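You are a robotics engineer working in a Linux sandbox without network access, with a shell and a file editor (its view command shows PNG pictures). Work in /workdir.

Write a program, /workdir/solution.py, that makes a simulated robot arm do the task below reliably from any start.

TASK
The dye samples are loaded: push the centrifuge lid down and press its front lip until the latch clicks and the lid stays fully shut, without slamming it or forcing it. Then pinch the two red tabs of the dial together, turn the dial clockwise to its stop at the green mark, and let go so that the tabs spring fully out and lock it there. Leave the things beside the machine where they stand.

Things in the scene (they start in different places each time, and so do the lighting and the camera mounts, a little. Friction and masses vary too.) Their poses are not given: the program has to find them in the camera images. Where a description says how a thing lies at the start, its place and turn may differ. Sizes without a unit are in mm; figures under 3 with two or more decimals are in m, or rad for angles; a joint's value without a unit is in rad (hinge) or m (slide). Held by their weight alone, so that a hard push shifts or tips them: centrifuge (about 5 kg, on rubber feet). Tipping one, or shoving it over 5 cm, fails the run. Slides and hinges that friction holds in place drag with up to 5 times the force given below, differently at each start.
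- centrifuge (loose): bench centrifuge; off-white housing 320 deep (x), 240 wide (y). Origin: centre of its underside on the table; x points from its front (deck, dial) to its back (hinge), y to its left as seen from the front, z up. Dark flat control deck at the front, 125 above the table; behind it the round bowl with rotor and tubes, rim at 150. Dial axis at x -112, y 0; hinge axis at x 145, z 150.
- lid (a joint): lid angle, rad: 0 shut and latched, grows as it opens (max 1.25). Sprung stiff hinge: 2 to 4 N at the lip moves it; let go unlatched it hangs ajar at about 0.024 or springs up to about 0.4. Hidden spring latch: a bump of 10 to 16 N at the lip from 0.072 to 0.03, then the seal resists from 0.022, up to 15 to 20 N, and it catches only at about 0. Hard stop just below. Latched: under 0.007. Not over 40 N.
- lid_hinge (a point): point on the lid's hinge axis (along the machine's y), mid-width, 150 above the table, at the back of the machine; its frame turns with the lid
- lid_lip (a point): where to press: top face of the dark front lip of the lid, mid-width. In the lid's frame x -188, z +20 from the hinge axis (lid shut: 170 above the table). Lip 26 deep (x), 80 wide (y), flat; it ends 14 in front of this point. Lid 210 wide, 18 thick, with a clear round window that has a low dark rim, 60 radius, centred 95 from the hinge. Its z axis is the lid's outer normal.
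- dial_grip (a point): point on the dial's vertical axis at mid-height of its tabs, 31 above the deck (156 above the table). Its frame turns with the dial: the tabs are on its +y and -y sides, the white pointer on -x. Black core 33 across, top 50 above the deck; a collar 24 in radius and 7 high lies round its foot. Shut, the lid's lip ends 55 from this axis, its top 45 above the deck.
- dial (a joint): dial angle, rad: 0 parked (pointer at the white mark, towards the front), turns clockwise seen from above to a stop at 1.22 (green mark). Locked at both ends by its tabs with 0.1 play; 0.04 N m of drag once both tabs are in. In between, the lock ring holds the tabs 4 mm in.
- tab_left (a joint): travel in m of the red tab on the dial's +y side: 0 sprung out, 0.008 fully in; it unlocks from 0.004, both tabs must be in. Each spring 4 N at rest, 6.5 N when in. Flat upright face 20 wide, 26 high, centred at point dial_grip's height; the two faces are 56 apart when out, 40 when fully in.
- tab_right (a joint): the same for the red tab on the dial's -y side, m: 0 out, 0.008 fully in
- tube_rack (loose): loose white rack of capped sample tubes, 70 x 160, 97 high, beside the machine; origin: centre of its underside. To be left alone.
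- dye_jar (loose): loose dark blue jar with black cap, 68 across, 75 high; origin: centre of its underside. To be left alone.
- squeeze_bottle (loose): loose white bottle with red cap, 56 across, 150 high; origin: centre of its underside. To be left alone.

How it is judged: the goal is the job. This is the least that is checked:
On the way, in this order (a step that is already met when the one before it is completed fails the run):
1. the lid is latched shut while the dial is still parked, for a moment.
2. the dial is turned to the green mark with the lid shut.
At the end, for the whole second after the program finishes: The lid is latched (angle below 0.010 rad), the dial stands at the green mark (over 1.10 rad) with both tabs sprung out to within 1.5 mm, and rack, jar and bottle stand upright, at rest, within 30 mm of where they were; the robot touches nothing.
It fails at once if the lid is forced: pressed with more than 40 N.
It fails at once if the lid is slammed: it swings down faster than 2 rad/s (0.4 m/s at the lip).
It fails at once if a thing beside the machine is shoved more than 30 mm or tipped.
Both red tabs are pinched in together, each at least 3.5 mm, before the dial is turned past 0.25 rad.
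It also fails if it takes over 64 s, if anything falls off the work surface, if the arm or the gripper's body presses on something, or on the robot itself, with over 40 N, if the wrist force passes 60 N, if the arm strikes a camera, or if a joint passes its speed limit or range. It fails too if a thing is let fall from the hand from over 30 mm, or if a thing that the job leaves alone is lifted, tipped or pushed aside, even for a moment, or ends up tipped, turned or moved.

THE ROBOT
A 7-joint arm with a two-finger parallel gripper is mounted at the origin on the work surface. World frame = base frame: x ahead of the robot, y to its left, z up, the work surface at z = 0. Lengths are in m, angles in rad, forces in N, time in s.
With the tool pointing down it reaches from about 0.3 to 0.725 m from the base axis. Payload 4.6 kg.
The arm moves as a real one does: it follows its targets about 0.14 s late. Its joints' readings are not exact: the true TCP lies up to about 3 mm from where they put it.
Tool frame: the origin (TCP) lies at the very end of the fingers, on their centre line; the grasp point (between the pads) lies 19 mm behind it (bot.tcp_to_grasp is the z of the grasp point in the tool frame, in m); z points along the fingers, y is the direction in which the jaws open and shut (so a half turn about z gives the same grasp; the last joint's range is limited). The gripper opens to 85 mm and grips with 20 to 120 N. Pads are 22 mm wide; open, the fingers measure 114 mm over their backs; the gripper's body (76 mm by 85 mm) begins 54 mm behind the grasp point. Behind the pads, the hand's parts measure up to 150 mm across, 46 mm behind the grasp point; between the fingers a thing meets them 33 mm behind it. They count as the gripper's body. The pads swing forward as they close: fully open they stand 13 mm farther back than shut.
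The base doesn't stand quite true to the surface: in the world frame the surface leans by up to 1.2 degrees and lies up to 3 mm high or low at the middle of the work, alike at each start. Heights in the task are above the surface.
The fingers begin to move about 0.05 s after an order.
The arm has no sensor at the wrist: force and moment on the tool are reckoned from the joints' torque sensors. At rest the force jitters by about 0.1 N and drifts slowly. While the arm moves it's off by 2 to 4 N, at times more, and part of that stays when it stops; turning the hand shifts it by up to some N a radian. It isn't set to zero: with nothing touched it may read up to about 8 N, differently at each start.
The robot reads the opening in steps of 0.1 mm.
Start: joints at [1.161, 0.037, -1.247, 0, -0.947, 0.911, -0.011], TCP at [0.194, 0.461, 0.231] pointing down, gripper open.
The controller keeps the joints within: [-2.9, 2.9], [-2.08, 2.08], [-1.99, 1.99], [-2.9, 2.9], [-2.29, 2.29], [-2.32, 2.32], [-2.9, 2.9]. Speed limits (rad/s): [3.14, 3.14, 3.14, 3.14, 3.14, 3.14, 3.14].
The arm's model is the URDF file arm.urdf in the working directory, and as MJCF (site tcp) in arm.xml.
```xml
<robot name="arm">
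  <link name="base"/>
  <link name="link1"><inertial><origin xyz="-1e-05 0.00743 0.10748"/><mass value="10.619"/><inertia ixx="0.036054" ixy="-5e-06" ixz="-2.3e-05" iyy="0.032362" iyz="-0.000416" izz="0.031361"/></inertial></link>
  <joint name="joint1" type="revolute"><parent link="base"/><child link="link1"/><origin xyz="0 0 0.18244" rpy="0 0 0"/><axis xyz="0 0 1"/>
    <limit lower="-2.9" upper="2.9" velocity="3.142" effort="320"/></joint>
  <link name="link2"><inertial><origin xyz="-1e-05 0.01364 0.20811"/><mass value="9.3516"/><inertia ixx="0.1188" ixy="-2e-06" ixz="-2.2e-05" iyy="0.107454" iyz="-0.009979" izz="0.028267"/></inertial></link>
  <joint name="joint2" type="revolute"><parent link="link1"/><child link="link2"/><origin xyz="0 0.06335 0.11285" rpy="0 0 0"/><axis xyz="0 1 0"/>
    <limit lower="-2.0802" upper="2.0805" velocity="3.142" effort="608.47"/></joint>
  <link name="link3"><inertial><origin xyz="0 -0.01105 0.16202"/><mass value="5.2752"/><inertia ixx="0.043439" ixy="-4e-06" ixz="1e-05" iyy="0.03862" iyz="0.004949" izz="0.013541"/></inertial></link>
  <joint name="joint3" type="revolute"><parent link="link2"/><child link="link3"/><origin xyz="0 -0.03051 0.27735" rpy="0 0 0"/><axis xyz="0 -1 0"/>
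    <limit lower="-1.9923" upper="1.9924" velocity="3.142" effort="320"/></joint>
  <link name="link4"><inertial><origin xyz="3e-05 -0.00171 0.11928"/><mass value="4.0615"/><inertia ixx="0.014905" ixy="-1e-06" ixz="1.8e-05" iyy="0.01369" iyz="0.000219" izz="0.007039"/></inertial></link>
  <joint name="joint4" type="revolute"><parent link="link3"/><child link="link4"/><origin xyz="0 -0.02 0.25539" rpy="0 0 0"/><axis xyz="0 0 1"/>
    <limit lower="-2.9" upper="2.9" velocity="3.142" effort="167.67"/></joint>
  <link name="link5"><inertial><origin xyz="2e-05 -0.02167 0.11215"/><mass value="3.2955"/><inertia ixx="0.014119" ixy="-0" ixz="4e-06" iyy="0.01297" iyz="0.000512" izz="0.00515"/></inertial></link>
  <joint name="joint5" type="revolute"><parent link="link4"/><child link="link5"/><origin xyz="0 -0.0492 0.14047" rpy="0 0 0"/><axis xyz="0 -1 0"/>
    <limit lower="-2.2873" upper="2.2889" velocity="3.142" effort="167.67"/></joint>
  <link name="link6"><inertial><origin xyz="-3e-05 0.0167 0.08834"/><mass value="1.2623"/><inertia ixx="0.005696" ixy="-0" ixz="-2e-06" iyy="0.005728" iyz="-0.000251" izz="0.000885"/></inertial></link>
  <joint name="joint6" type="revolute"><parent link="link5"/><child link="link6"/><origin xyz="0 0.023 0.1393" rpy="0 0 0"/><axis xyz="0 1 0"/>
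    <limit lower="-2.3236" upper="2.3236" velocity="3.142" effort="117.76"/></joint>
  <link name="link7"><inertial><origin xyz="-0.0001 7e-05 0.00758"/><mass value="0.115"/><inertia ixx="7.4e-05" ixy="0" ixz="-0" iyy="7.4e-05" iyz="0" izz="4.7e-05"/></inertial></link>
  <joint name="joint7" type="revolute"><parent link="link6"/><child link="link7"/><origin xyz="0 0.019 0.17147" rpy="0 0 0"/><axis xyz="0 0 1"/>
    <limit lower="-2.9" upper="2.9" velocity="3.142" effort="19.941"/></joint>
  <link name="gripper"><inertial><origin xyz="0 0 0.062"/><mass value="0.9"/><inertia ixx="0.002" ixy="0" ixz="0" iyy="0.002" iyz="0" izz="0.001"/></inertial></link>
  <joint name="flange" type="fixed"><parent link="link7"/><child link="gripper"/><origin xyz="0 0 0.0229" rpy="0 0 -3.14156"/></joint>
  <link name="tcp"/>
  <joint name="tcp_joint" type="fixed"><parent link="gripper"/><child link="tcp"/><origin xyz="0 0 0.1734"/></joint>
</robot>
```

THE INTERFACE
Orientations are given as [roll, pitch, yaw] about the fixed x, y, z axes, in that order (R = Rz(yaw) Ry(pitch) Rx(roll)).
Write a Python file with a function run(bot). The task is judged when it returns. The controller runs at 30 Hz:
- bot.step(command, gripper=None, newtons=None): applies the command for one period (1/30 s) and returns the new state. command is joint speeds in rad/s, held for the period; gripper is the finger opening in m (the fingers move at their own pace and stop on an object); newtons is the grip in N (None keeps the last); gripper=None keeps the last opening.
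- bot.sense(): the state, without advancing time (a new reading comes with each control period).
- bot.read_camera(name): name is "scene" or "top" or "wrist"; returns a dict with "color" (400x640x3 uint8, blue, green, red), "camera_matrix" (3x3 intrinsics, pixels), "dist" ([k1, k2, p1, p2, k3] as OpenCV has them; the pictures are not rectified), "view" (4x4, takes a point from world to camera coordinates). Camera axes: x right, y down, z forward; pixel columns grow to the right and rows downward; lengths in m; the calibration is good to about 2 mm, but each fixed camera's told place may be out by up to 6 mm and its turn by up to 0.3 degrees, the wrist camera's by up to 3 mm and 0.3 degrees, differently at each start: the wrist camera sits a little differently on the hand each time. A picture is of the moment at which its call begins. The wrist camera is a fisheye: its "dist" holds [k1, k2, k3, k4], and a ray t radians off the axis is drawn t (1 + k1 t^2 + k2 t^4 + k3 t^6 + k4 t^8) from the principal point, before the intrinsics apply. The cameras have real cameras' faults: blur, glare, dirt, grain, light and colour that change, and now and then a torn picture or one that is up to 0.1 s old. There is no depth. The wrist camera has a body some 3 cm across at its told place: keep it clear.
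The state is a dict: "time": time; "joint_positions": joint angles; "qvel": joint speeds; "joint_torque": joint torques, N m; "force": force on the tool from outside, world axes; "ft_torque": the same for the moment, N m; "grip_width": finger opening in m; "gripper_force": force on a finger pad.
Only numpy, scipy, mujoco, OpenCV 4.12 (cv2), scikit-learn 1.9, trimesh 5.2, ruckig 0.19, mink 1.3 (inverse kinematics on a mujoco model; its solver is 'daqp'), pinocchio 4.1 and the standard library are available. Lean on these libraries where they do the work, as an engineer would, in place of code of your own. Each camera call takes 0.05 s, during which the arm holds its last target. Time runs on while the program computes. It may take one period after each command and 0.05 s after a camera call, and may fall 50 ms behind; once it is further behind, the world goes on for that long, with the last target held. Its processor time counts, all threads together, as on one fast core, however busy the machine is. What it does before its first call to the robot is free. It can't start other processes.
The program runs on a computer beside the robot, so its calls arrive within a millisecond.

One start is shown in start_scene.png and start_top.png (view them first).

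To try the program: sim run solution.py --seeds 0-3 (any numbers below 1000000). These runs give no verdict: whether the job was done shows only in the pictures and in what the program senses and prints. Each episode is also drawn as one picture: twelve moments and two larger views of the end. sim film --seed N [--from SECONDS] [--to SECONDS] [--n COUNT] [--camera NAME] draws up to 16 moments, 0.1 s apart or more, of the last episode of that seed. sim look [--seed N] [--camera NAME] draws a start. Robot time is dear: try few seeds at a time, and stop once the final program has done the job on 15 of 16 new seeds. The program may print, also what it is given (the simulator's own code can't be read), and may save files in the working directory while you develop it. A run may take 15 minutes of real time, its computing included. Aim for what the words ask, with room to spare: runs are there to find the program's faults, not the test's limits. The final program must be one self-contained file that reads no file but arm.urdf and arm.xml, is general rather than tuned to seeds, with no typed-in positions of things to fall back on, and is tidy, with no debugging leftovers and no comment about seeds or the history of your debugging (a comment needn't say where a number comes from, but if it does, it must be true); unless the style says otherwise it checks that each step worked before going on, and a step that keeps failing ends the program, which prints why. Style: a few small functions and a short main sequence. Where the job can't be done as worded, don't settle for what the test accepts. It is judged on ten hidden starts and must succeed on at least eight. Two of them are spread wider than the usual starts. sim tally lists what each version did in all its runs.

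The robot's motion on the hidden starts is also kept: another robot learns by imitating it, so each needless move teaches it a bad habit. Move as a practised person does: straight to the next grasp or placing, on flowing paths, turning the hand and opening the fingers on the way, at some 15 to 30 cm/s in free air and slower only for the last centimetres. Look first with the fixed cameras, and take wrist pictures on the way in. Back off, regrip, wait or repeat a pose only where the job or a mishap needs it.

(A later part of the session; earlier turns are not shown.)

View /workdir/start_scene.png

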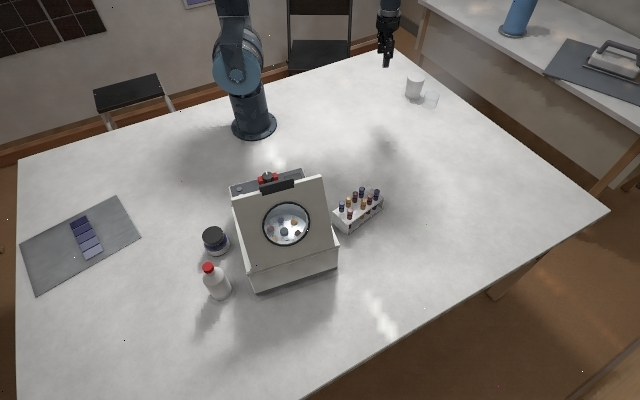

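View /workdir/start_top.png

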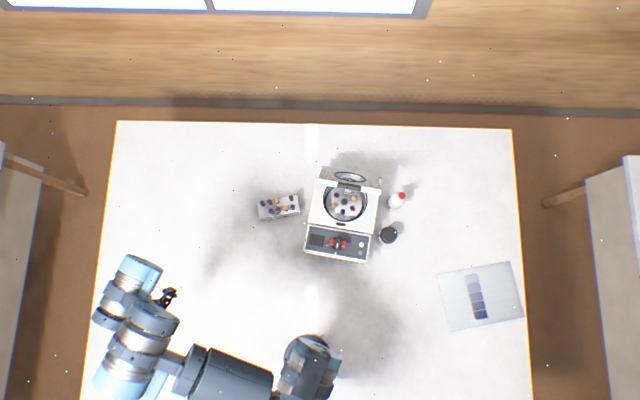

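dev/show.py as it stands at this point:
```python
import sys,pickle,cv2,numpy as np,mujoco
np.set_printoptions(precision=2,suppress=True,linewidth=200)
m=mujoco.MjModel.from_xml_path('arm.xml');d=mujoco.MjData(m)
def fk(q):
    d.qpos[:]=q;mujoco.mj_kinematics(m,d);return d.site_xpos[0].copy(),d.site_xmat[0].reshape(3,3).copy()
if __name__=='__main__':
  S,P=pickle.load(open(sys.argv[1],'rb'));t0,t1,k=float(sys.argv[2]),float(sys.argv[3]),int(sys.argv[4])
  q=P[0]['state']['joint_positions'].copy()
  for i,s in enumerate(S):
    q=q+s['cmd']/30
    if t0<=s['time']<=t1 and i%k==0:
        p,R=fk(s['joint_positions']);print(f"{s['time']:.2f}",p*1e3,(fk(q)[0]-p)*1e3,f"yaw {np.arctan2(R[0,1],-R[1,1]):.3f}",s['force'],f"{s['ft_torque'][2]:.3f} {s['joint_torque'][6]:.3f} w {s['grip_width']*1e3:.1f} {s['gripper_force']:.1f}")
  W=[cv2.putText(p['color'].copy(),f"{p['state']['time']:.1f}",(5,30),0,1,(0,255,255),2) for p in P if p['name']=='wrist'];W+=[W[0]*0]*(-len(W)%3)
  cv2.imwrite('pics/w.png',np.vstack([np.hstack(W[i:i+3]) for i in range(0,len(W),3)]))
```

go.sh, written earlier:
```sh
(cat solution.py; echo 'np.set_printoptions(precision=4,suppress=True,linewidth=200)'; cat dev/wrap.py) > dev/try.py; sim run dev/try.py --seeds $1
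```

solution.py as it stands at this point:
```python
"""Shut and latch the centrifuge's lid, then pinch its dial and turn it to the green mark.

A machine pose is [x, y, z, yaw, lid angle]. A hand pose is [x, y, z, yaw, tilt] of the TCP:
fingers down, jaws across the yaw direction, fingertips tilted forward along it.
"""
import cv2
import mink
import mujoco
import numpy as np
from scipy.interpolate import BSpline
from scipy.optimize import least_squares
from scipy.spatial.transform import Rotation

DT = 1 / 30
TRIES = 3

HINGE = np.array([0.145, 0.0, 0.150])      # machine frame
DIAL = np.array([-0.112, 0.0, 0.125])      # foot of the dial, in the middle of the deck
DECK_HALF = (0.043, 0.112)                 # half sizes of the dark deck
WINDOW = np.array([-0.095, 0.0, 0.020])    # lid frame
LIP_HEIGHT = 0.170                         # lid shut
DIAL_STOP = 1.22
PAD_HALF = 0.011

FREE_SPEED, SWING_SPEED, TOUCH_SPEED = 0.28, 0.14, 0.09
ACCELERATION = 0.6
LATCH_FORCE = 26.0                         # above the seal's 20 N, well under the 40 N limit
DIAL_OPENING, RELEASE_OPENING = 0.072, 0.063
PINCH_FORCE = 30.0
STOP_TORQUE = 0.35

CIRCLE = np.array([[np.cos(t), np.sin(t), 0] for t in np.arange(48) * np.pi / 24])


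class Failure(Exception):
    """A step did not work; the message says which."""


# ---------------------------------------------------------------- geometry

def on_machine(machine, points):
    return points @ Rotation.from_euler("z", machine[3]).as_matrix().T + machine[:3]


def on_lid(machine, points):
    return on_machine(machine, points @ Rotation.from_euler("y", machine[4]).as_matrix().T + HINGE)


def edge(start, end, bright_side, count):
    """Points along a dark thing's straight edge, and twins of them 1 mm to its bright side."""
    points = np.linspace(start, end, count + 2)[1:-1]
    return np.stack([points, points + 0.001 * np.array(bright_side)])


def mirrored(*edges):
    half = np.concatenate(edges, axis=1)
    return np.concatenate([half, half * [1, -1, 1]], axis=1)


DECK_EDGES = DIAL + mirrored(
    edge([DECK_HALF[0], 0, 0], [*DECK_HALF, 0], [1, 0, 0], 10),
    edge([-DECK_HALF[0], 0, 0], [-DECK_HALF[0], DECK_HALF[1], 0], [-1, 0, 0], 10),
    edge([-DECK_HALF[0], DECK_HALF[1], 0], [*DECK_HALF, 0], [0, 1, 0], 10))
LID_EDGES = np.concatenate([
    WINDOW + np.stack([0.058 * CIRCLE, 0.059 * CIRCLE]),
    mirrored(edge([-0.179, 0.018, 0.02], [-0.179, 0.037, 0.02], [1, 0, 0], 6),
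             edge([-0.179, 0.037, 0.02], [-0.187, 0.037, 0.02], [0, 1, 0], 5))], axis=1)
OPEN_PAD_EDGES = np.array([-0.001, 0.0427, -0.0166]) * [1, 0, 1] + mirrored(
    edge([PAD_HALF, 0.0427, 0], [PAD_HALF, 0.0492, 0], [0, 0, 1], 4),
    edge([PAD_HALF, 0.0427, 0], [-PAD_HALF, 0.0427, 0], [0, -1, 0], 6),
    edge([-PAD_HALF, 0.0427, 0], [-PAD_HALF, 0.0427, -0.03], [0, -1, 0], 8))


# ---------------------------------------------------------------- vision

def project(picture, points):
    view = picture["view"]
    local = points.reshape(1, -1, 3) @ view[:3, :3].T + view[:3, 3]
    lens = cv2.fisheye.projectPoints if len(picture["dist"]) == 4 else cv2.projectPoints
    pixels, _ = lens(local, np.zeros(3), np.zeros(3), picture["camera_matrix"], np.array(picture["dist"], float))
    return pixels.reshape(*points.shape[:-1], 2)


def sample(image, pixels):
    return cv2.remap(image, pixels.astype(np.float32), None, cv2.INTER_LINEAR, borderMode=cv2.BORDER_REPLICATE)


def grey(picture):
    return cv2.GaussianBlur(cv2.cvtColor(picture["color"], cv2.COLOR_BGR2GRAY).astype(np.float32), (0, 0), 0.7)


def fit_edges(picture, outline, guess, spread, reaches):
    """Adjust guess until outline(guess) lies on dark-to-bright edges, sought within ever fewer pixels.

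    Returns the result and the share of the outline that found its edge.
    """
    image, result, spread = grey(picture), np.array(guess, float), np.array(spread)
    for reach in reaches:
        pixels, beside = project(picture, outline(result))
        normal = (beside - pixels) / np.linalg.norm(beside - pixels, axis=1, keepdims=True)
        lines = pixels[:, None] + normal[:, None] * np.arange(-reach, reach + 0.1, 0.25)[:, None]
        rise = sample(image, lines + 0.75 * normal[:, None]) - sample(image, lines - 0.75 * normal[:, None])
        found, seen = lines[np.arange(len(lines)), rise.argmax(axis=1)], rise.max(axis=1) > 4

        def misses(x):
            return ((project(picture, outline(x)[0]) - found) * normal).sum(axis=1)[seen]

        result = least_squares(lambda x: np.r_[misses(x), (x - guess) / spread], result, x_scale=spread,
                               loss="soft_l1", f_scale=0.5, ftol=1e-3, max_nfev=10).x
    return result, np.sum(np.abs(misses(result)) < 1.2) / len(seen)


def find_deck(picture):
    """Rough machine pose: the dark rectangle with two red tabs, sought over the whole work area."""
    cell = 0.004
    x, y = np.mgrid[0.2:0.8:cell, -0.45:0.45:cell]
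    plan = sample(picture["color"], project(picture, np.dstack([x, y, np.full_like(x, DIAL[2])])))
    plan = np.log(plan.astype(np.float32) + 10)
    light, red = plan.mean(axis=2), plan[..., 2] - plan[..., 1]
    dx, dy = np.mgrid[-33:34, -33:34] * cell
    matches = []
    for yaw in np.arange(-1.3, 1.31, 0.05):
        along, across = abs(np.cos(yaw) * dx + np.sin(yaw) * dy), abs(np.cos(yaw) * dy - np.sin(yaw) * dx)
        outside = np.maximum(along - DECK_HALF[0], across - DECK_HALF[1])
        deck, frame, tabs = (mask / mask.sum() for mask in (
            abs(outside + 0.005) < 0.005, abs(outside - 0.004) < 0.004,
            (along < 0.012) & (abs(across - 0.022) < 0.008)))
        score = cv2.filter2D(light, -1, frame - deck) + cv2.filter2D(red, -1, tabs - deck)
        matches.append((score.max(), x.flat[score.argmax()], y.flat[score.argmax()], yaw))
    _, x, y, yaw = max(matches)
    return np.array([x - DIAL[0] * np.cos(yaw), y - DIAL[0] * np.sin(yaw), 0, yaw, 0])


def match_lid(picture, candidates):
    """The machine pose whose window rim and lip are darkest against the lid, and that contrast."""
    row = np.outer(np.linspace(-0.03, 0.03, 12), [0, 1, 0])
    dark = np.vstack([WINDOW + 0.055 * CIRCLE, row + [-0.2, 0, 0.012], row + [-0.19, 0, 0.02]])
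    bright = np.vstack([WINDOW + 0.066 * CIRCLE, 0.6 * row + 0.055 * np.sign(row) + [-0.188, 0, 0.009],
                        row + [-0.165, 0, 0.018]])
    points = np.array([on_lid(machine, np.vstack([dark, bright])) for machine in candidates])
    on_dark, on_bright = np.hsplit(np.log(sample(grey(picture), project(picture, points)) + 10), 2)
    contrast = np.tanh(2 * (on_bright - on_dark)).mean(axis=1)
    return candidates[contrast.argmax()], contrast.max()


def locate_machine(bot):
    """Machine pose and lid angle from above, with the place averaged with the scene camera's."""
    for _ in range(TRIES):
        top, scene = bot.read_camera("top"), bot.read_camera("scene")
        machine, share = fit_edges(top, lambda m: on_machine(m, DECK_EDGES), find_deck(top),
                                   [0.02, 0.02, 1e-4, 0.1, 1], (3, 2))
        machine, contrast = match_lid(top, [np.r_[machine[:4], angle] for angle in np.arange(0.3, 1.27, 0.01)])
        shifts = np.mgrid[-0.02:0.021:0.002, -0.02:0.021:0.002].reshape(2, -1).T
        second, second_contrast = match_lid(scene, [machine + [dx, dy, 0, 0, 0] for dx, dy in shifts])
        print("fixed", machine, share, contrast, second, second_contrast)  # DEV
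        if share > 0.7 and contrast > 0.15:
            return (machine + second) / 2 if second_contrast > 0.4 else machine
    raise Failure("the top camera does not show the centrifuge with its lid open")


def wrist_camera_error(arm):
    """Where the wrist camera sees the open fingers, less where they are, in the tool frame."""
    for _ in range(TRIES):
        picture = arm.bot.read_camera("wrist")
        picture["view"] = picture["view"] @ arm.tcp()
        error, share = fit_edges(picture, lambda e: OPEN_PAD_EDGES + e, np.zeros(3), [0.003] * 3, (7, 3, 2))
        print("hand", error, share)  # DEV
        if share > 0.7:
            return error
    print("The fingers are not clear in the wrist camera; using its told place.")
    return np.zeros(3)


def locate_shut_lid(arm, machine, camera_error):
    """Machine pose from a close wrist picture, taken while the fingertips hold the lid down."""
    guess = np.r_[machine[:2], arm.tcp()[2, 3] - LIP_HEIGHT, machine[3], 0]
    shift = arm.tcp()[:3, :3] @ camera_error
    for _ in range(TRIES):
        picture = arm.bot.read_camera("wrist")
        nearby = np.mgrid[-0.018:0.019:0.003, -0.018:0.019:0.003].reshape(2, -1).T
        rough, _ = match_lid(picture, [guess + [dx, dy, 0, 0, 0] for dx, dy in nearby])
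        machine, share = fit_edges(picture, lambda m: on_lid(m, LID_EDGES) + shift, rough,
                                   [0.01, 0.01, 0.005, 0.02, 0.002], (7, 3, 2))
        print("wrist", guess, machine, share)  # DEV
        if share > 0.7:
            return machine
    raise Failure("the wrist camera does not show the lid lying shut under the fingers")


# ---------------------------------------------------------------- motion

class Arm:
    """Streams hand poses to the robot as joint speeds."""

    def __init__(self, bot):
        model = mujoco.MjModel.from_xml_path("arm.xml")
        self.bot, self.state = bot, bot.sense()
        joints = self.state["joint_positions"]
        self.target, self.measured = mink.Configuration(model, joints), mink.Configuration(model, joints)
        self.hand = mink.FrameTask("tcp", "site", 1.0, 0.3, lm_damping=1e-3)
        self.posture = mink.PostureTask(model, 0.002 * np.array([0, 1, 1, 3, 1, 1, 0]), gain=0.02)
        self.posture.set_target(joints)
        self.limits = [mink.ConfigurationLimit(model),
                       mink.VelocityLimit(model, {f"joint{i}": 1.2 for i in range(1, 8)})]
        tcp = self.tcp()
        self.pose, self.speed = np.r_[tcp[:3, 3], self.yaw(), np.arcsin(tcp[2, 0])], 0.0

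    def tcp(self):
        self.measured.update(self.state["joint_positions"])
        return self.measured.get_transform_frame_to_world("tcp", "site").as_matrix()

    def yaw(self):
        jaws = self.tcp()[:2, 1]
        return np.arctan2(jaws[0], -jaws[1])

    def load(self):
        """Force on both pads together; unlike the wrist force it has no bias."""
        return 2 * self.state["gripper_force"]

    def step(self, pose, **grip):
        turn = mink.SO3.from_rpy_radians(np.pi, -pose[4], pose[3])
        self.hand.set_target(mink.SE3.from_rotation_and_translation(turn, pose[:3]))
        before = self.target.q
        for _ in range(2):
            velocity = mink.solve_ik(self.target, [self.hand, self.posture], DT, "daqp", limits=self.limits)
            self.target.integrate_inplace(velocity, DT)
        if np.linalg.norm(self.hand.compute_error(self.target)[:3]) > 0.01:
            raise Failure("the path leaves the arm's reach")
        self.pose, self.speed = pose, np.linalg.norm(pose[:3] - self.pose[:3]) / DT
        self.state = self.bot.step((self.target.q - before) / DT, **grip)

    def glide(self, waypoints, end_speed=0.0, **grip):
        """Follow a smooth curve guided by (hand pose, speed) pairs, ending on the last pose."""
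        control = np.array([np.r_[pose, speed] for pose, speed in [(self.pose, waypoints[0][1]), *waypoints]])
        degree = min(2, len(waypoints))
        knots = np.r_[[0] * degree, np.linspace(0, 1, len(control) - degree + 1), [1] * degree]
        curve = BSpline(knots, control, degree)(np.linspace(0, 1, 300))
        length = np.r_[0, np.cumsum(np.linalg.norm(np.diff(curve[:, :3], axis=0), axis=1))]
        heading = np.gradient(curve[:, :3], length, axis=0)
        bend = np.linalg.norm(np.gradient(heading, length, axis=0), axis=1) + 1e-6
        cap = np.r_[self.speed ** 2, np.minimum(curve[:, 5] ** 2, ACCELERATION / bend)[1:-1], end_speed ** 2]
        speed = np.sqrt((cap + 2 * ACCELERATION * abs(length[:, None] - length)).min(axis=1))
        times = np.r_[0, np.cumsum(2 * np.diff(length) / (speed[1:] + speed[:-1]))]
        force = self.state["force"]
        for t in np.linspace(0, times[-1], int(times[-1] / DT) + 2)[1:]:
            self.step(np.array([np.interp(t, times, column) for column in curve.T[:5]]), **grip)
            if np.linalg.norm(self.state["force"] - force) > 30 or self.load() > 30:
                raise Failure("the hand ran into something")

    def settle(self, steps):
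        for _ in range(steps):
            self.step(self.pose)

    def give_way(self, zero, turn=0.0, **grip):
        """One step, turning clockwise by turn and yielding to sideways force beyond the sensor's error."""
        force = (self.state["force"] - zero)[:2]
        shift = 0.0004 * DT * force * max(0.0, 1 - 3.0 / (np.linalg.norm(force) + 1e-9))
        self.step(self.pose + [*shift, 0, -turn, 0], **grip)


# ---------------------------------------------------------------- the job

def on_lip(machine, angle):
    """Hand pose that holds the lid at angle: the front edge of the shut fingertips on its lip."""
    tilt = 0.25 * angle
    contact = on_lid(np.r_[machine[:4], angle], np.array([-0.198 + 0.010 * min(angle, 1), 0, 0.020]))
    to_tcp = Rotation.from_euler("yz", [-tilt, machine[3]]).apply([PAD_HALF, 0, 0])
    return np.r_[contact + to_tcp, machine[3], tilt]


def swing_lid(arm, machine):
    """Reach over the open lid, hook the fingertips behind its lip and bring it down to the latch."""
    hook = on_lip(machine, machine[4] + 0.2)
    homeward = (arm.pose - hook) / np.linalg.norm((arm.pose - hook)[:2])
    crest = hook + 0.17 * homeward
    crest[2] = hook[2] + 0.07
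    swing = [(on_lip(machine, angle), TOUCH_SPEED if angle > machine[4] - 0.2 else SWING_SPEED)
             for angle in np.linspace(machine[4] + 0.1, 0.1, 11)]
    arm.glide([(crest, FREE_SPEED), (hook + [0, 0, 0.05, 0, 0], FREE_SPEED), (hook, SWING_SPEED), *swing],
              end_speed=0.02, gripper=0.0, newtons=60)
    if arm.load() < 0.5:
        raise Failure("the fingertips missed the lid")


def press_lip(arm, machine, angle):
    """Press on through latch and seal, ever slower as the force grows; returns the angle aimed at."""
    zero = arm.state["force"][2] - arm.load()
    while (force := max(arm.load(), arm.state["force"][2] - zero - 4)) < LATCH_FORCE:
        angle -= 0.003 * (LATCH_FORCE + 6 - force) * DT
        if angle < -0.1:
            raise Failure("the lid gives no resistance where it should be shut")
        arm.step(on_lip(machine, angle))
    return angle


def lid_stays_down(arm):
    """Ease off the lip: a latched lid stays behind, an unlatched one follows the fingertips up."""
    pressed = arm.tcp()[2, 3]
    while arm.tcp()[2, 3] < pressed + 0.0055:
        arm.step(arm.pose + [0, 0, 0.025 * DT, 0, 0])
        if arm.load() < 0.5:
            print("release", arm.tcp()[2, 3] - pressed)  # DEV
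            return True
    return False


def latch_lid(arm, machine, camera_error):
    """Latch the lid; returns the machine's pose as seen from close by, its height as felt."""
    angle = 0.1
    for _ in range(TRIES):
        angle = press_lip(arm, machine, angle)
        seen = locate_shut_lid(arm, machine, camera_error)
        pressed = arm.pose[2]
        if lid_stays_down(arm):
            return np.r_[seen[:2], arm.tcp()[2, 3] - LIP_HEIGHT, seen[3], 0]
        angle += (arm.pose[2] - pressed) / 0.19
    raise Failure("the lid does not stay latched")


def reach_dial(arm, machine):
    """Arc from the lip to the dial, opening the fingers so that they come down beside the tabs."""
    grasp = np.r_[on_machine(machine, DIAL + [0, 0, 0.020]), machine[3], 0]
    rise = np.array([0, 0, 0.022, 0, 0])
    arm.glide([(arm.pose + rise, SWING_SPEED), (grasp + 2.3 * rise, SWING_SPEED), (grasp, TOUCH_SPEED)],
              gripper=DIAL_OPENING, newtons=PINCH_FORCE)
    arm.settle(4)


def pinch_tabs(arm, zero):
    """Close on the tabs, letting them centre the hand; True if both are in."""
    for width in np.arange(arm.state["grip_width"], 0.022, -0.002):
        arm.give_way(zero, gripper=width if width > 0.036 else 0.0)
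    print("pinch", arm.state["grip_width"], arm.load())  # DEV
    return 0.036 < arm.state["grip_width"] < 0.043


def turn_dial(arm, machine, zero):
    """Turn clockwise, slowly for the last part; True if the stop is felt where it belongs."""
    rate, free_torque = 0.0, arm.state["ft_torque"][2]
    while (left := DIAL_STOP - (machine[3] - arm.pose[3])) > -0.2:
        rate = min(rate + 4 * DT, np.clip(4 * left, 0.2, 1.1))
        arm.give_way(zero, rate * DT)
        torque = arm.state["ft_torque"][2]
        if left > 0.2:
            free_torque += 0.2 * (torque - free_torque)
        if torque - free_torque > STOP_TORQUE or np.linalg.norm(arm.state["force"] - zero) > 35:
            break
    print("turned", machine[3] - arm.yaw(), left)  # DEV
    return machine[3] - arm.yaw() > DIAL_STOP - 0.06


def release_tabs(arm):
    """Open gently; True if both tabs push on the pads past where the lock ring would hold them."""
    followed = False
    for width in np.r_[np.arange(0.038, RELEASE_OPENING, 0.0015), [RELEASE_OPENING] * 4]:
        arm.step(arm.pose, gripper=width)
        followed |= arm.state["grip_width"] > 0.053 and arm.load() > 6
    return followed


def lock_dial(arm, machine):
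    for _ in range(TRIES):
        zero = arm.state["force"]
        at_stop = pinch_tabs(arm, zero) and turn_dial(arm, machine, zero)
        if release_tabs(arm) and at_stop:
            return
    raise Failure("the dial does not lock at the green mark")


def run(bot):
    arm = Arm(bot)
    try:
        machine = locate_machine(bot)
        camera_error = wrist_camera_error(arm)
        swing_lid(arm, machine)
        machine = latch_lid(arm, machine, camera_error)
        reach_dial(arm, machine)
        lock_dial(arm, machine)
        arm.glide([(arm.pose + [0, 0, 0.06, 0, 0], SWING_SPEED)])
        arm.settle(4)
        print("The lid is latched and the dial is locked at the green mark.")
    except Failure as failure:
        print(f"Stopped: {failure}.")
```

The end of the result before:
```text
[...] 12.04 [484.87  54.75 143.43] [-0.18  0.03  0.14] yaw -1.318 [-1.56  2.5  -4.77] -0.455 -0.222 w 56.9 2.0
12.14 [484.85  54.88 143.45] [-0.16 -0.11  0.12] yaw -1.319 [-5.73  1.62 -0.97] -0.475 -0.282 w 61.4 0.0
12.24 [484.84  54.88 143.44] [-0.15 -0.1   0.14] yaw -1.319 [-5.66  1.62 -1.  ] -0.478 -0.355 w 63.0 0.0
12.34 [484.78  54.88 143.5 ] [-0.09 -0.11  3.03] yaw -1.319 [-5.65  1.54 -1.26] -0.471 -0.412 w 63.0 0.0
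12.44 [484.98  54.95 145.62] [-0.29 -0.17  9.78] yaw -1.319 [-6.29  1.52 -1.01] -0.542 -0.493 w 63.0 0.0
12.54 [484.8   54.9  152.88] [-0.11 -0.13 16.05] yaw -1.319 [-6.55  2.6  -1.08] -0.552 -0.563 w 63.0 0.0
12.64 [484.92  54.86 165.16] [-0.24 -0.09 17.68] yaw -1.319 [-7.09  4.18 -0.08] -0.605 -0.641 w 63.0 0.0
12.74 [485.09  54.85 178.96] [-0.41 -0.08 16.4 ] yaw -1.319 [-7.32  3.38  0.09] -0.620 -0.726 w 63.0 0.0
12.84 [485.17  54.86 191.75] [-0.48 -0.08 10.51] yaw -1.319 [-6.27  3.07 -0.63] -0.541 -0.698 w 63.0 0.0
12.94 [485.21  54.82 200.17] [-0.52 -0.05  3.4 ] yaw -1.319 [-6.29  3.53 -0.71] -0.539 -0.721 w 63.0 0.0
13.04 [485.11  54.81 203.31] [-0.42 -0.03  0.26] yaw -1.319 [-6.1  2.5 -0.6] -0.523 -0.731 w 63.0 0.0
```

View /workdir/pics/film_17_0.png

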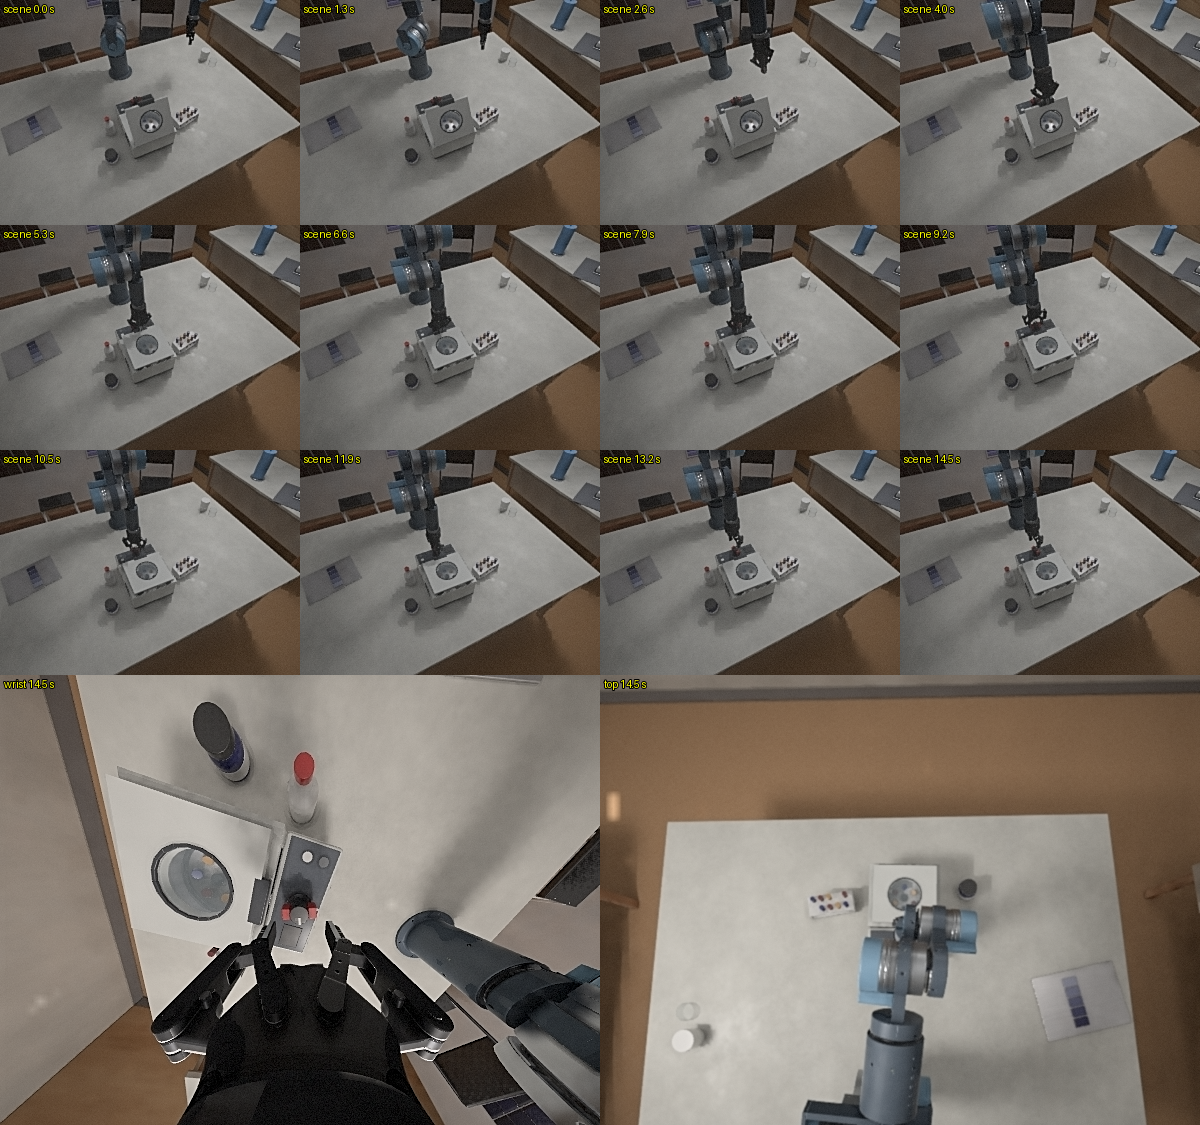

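```bash
cd /workdir; cat > dev/spd.py <<'E'
import sys;sys.path.insert(0,'dev')
from show import *
S,P=pickle.load(open(sys.argv[1],'rb'));q=P[0]['state']['joint_positions'].copy();p=[fk(q)[0]]
for s in S: q=q+s['cmd']/30;p.append(fk(q)[0])
print((np.linalg.norm(np.diff(p,axis=0),axis=1)*3000).round().astype(int))
E
python dev/spd.py data/log_1799216758.736.pkl
```

```text
[12 12 12 12 12 12 12 12 12 12 12 13 26 26 26 26 26 28 28 28 28 28 28 28 28 28 28 28 28 28 28 28 28 28 28 28 28 28 28 28 28 28 28 28 28 28 28 28 28 28 28 28 28 28 28 28 28 28 28 28 28 28 28 28 28 28
 28 28 28 28 28 28 28 28 28 28 28 28 27 25 24 21 20 18 15 14 12 10 10 10 12 14 15 14 12 10  8  7  9 10 10  9  9  9  9  9  9  9  9  9  9  9  9  9  9  9  9  9  9 10 10 11 12 13 14 14 14 14 14 14 14 14
 14 14 14 14 14 14 14 14 14 14 14 14 14 13 11  9  7  5  3  2  2  2  2  2  2  2  2  2  2  2  2  2  2  2  2  2  2  1  1  1  1  1  1  1  1  1  1  1  1  1  1  1  1  1  1  2  1  1  1  1  1  1  1  1  1  1
  1  1  1  1  1  1  1  0  0  0  0  2  2  2  2  2  2  2  2  2  2  3  5  7  9 10 10 10 12 13 14 14 14 14 14 14 13 13 12 12 13 12 12 12 11 11 11 10 10 10  8  7  5  2  1  0  0  0  0  0  0  0  0  0  0  0
  0  0  0  0  0  0  0  0  0  0  0  0  0  0  0  0  0  0  0  0  0  0  0  0  0  0  0  0  0  0  0  0  0  0  0  0  0  0  0  0  0  0  0  0  0  0  0  0  0  0  0  0  0  0  0  0  0  0  0  0  0  0  0  0  0  0
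  0  0  0  0  0  0  0  0  0  0  0  0  0  0  0  0  0  0  0  0  0  0  0  0  0  0  0  0  0  0  0  1  3  5  7  9 11 13 14 14 14 14 14 14 13 11  9  7  5  3  1  0  0  0  0]
```

```bash
cd /workdir; python - <<'E'
s=open('solution.py').read()
def rep(a,b):
    global s
    assert s.count(a)==1,a
    s=s.replace(a,b)
rep("import BSpline","import BSpline, CubicHermiteSpline")
rep('''        for t in np.linspace(0, times[-1], int(times[-1] / DT) + 2)[1:]:
            self.step(np.array([np.interp(t, times, column) for column in curve.T[:5]]), **grip)
''','''        ticks = np.linspace(0, times[-1], int(times[-1] / DT) + 2)[1:]
        for distance in CubicHermiteSpline(times, length, speed)(ticks):
            self.step(np.array([np.interp(distance, length, column) for column in curve.T[:5]]), **grip)
''')
rep("np.linspace(0, 1, 300))","np.linspace(0, 1, 400))")
rep('''yielding to sideways force beyond the sensor's error."""
        force = (self.state["force"] - zero)[:2]''','''yielding to force beyond the sensor's error."""
        force = self.state["force"] - zero''')
rep("[*shift, 0, -turn, 0]","[*shift, -turn, 0]")
rep('''LATCH_FORCE = 26.0                         # above the seal's 20 N, well under the 40 N limit
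''','''ABOVE_LATCH = 0.11                         # lid angle at which the swing gives way to the press
BUMP_FORCE = 7.0                           # more than the hinge takes, less than the latch's bump
LATCH_FORCE = 27.5                         # above seal and hinge together, well under the 40 N limit
LATCHED_DEPTH = 0.010                      # lip below the bump's start: 13.5 mm latched, 9 mm ajar
''')
rep("STOP_TORQUE = 0.35","STOP_TORQUE = 0.4")
rep("np.clip(4 * left, 0.2, 1.1)","np.clip(4 * left, 0.17, 1.1)")
rep("OPEN_PAD_EDGES = np.array([-0.001, 0.0427, -0.0166]) * [1, 0, 1] + mirrored(","OPEN_PAD_EDGES = [-0.001, 0, -0.0166] + mirrored(")
rep("np.linspace(machine[4] + 0.1, 0.1, 11)","np.linspace(machine[4] + 0.1, ABOVE_LATCH, 11)")
rep("(hook + [0, 0, 0.05, 0, 0], FREE_SPEED), (hook, SWING_SPEED), *swing]","(hook + [0, 0, 0.05, 0, 0], FREE_SPEED), (hook, TOUCH_SPEED), *swing]")
a=s.index("def press_lip");b=s.index("def reach_dial")
s=s[:a]+'''def press_lip(arm, machine, angle):
    """Press on from angle through latch and seal, ever slower as the force grows.

    Returns the last angle aimed at and the height at which the lid began to resist.
    """
    zero, resisted = arm.state["force"][2] - arm.load(), -np.inf
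    while (force := max(arm.load(), arm.state["force"][2] - zero - 4)) < LATCH_FORCE:
        angle -= 0.003 * (LATCH_FORCE + 6 - force) * DT
        if angle < -0.1:
            raise Failure("the lid gives no resistance where it should be shut")
        arm.step(on_lip(machine, angle))
        if arm.load() > BUMP_FORCE:
            resisted = max(resisted, arm.height())
    return angle, resisted


def latch_lid(arm, machine, camera_error):
    """Press, then ease off: a latched lid stays down, an unlatched one follows the fingertips up.

    Returns the machine's pose as seen from close by, with its height as felt.
    """
    angle, bump = ABOVE_LATCH, -np.inf
    for _ in range(TRIES):
        angle, resisted = press_lip(arm, machine, angle)
        bump = max(bump, resisted)
        seen = locate_shut_lid(arm, machine, camera_error)
        while arm.touching() and arm.height() < bump - LATCHED_DEPTH:
            angle += 0.12 * DT
            arm.step(on_lip(machine, angle))
        print("release", bump - arm.height(), arm.height())  # DEV
        if not arm.touching():
            return np.r_[seen[:2], arm.height() - LIP_HEIGHT, seen[3], 0]
    raise Failure("the lid does not stay latched")


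'''+s[b:]
rep("if arm.load() < 0.5:\n        raise","if not arm.touching():\n        raise")
rep("arm.tcp()[2, 3] - LIP_HEIGHT, machine[3]","arm.height() - LIP_HEIGHT, machine[3]")
rep('''    def yaw(self):''','''    def height(self):
        return self.tcp()[2, 3]

    def yaw(self):''')
rep('''    def step(self, pose''','''    def touching(self):
        return self.load() > 0.5

    def step(self, pose''')
rep('''    print("turned", machine[3] - arm.yaw(), left)''','''    print("turned", machine[3] - arm.yaw(), left, arm.pose[:3] - on_machine(machine, DIAL), arm.state["force"] - zero)''')
open('solution.py','w').write(s)
E
sh dev/go.sh 3-11
```

```text
seed 3: ran (14.57 s, 0.13 s of it while the program computed)
  peaks (forces smoothed over 0.04 s; joint_speed as a share of its limit): {'wrist_N': 31.08, 'joint_speed': 0.35}
  printed:
    fixed [ 0.5508  0.0068 -0.     -0.1948  0.97  ] 0.8166666666666667 0.6762336 [ 0.5488  0.0128 -0.     -0.1948  0.97  ] 0.8939578
    hand [ 0.0009 -0.0004 -0.001 ] 0.9722222222222222
    wrist [ 0.5498  0.0098 -0.0035 -0.1948  0.    ] [ 0.5476  0.0126 -0.001  -0.1966 -0.0011] 1.0
    release 0.011596606432737272 0.16936827683088007
    pinch 0.038076 58.61703872680664
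    turned 1.2476881729369684 -0.04557519537268995 [ 0.0003 -0.001   0.0217] [-0.7129  1.5923 -2.9088]
    The lid is latched and the dial is locked at the green mark.
    data/log_1799216927.759.pkl
seed 4: ran (14.65 s, 0.15 s of it while the program computed)
  peaks (forces smoothed over 0.04 s; joint_speed as a share of its limit): {'wrist_N': 31.08, 'joint_speed': 0.35}
  printed:
    fixed [ 0.5315  0.0017 -0.     -0.2943  1.05  ] 0.9333333333333333 0.4001834 [ 0.5295  0.0077 -0.     -0.2943  1.05  ] 0.8273874
    hand [ 0.0009 -0.0004  0.0029] 0.9722222222222222
    wrist [ 0.5305  0.0047 -0.0036 -0.2943  0.    ] [ 0.5356  0.0054 -0.0006 -0.2837 -0.0009] 1.0
    release 0.01174111901394781 0.16940617465100472
    pinch 0.038076 58.877286314964294
    turned 1.2478899953920788 -0.04557519537268995 [ 0.0005 -0.0007  0.0218] [ 0.6623  0.9259 -0.2662]
    The lid is latched and the dial is locked at the green mark.
    data/log_1799216908.316.pkl
seed 5: ran (14.32 s, 0.12 s of it while the program computed)
  peaks (forces smoothed over 0.04 s; joint_speed as a share of its limit): {'wrist_N': 31.09, 'joint_speed': 0.35}
  printed:
    fixed [ 0.5298  0.1175 -0.      0.2595  0.94  ] 1.0 0.6115417 [ 0.5298  0.1175 -0.      0.2595  0.94  ] 0.86395067
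    hand [0.0025 0.0002 0.0018] 0.9444444444444444
    wrist [ 0.5298  0.1175 -0.005   0.2595  0.    ] [ 0.5295  0.1181 -0.003   0.2635 -0.0004] 1.0
    release 0.01132543366428318 0.16795978054653338
    pinch 0.038076 58.62023413181305
    turned 1.2702424569288384 -0.06824186203935656 [ 0.0006 -0.001   0.0217] [-0.1391 -2.5281 -2.4531]
    The lid is latched and the dial is locked at the green mark.
    data/log_1799216912.969.pkl
seed 6: ran (14.32 s, 0.15 s of it while the program computed)
  peaks (forces smoothed over 0.04 s; joint_speed as a share of its limit): {'wrist_N': 30.39, 'joint_speed': 0.35}
  printed:
    fixed [ 0.5751 -0.0139 -0.     -0.1894  0.84  ] 0.9666666666666667 0.647518 [ 0.5771 -0.0079 -0.     -0.1894  0.84  ] 0.8031639
    hand [ 0.0007  0.0004 -0.0019] 0.9444444444444444
    wrist [ 0.5761 -0.0109 -0.0032 -0.1894  0.    ] [ 0.5756 -0.0099 -0.0008 -0.1918 -0.0009] 1.0
    release 0.011486865224986903 0.16960240348045855
    pinch 0.038076 58.46991419792175
    turned 1.2365155619248416 -0.03424186203935653 [ 0.0001 -0.0013  0.0216] [-0.2565  0.2255 -0.9903]
    The lid is latched and the dial is locked at the green mark.
    data/log_1799216910.527.pkl
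seed 7: ran (14.5 s, 0.13 s of it while the program computed)
  peaks (forces smoothed over 0.04 s; joint_speed as a share of its limit): {'wrist_N': 30.54, 'joint_speed': 0.35}
  printed:
    fixed [ 0.5317  0.0051 -0.     -0.2263  1.01  ] 0.95 0.643548 [ 0.5277  0.0131 -0.     -0.2263  1.01  ] 0.8664782
    hand [ 0.0006 -0.0014 -0.0003] 0.9444444444444444
    wrist [ 0.5297  0.0091 -0.0035 -0.2263  0.    ] [ 0.531   0.0092 -0.0008 -0.2173 -0.0008] 1.0
    release 0.011621636090146575 0.1694173998585538
    pinch 0.038076 58.76277029514313
    turned 1.2476357290565385 -0.04557519537268995 [ 0.0003 -0.0005  0.0218] [ 3.0641  0.502  -2.2011]
    The lid is latched and the dial is locked at the green mark.
    data/log_1799216992.060.pkl
seed 8: ran (14.29 s, 0.16 s of it while the program computed)
  peaks (forces smoothed over 0.04 s; joint_speed as a share of its limit): {'wrist_N': 30.41, 'joint_speed': 0.35}
  printed:
    fixed [0.5601 0.0796 0.     0.2443 0.96  ] 0.85 0.48013136 [0.5661 0.0836 0.     0.2443 0.96  ] 0.84104794
    hand [ 0.0001 -0.0016 -0.0004] 0.9166666666666666
    wrist [ 0.5631  0.0816 -0.0043  0.2443  0.    ] [ 0.5566  0.0848 -0.0027  0.2638 -0.0004] 1.0
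    release 0.011607820096885213 0.16818773756910735
    pinch 0.03819 58.52778196334839
    turned 1.2315192170849962 -0.02857519537268982 [0.0007 0.     0.0217] [ 3.1449  1.295  -1.5863]
    The lid is latched and the dial is locked at the green mark.
    data/log_1799216996.961.pkl
seed 9: ran (14.39 s, 0.16 s of it while the program computed)
  peaks (forces smoothed over 0.04 s; joint_speed as a share of its limit): {'wrist_N': 30.24, 'joint_speed': 0.35}
  printed:
    fixed [ 0.5942  0.0324 -0.      0.7041  1.    ] 1.0 0.5657601 [ 0.5822  0.0344 -0.      0.7041  1.    ] 0.8688108
    hand [ 0.0007  0.0007 -0.0005] 0.9444444444444444
    wrist [ 0.5882  0.0334 -0.0034  0.7041  0.    ] [ 0.5865  0.0291 -0.0018  0.7064 -0.0003] 1.0
    release 0.011765970268915127 0.16934122694325318
    pinch 0.03819 58.28060030937195
    turned 1.23667300231422 -0.03424186203935631 [ 0.     -0.      0.0216] [ 1.136  -2.9098 -4.1722]
    The lid is latched and the dial is locked at the green mark.
    data/log_1799217004.820.pkl
seed 10: ran (14.59 s, 0.12 s of it while the program computed)
  peaks (forces smoothed over 0.04 s; joint_speed as a share of its limit): {'wrist_N': 30.38, 'joint_speed': 0.35}
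  printed:
    fixed [ 0.5582  0.0221 -0.     -0.2594  1.01  ] 1.0 0.5355329 [ 0.5602  0.0301 -0.     -0.2594  1.01  ] 0.7913288
    hand [-0.0011 -0.0024  0.0015] 0.9722222222222222
    wrist [ 0.5592  0.0261 -0.0038 -0.2594  0.    ] [ 0.558   0.0239 -0.0012 -0.2509 -0.0008] 1.0
    release 0.011510604640641797 0.16900464534529955
    pinch 0.038076 58.52656424045563
    turned 1.2532896724880958 -0.051241862039356656 [ 0.0007 -0.0009  0.0218] [ 0.6363  1.23   -4.6011]
    The lid is latched and the dial is locked at the green mark.
    data/log_1799217012.515.pkl
seed 11: ran (14.54 s, 0.14 s of it while the program computed)
  peaks (forces smoothed over 0.04 s; joint_speed as a share of its limit): {'wrist_N': 30.27, 'joint_speed': 0.35}
  printed:
    fixed [ 0.5565 -0.035  -0.     -0.3196  0.93  ] 1.0 0.4246852 [ 0.5585 -0.035  -0.     -0.3196  0.93  ] 0.9014403
    hand [-0.0017  0.0003  0.001 ] 0.9722222222222222
    wrist [ 0.5575 -0.035  -0.0029 -0.3196  0.    ] [ 0.5626 -0.0323 -0.0002 -0.316  -0.0008] 1.0
    release 0.011723675335527484 0.16997253477055985
    pinch 0.038076 58.760894536972046
    turned 1.2477970243419976 -0.04557519537268995 [ 0.0006 -0.0008  0.0217] [ 0.4572  1.8312 -3.5374]
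    The lid is latched and the dial is locked at the green mark.
    data/log_1799217061.081.pkl
seed 3 drawn, picture: /workdir/pics/film_26_3.png
seed 4 drawn, picture: /workdir/pics/film_26_4.png
seed 5 drawn, picture: /workdir/pics/film_26_5.png
seed 6 drawn, picture: /workdir/pics/film_26_6.png
seed 7 drawn, picture: /workdir/pics/film_26_7.png
seed 8 drawn, picture: /workdir/pics/film_26_8.png
seed 9 drawn, picture: /workdir/pics/film_26_9.png
seed 10 drawn, picture: /workdir/pics/film_26_10.png
seed 11 drawn, picture: /workdir/pics/film_26_11.png
9 run
```

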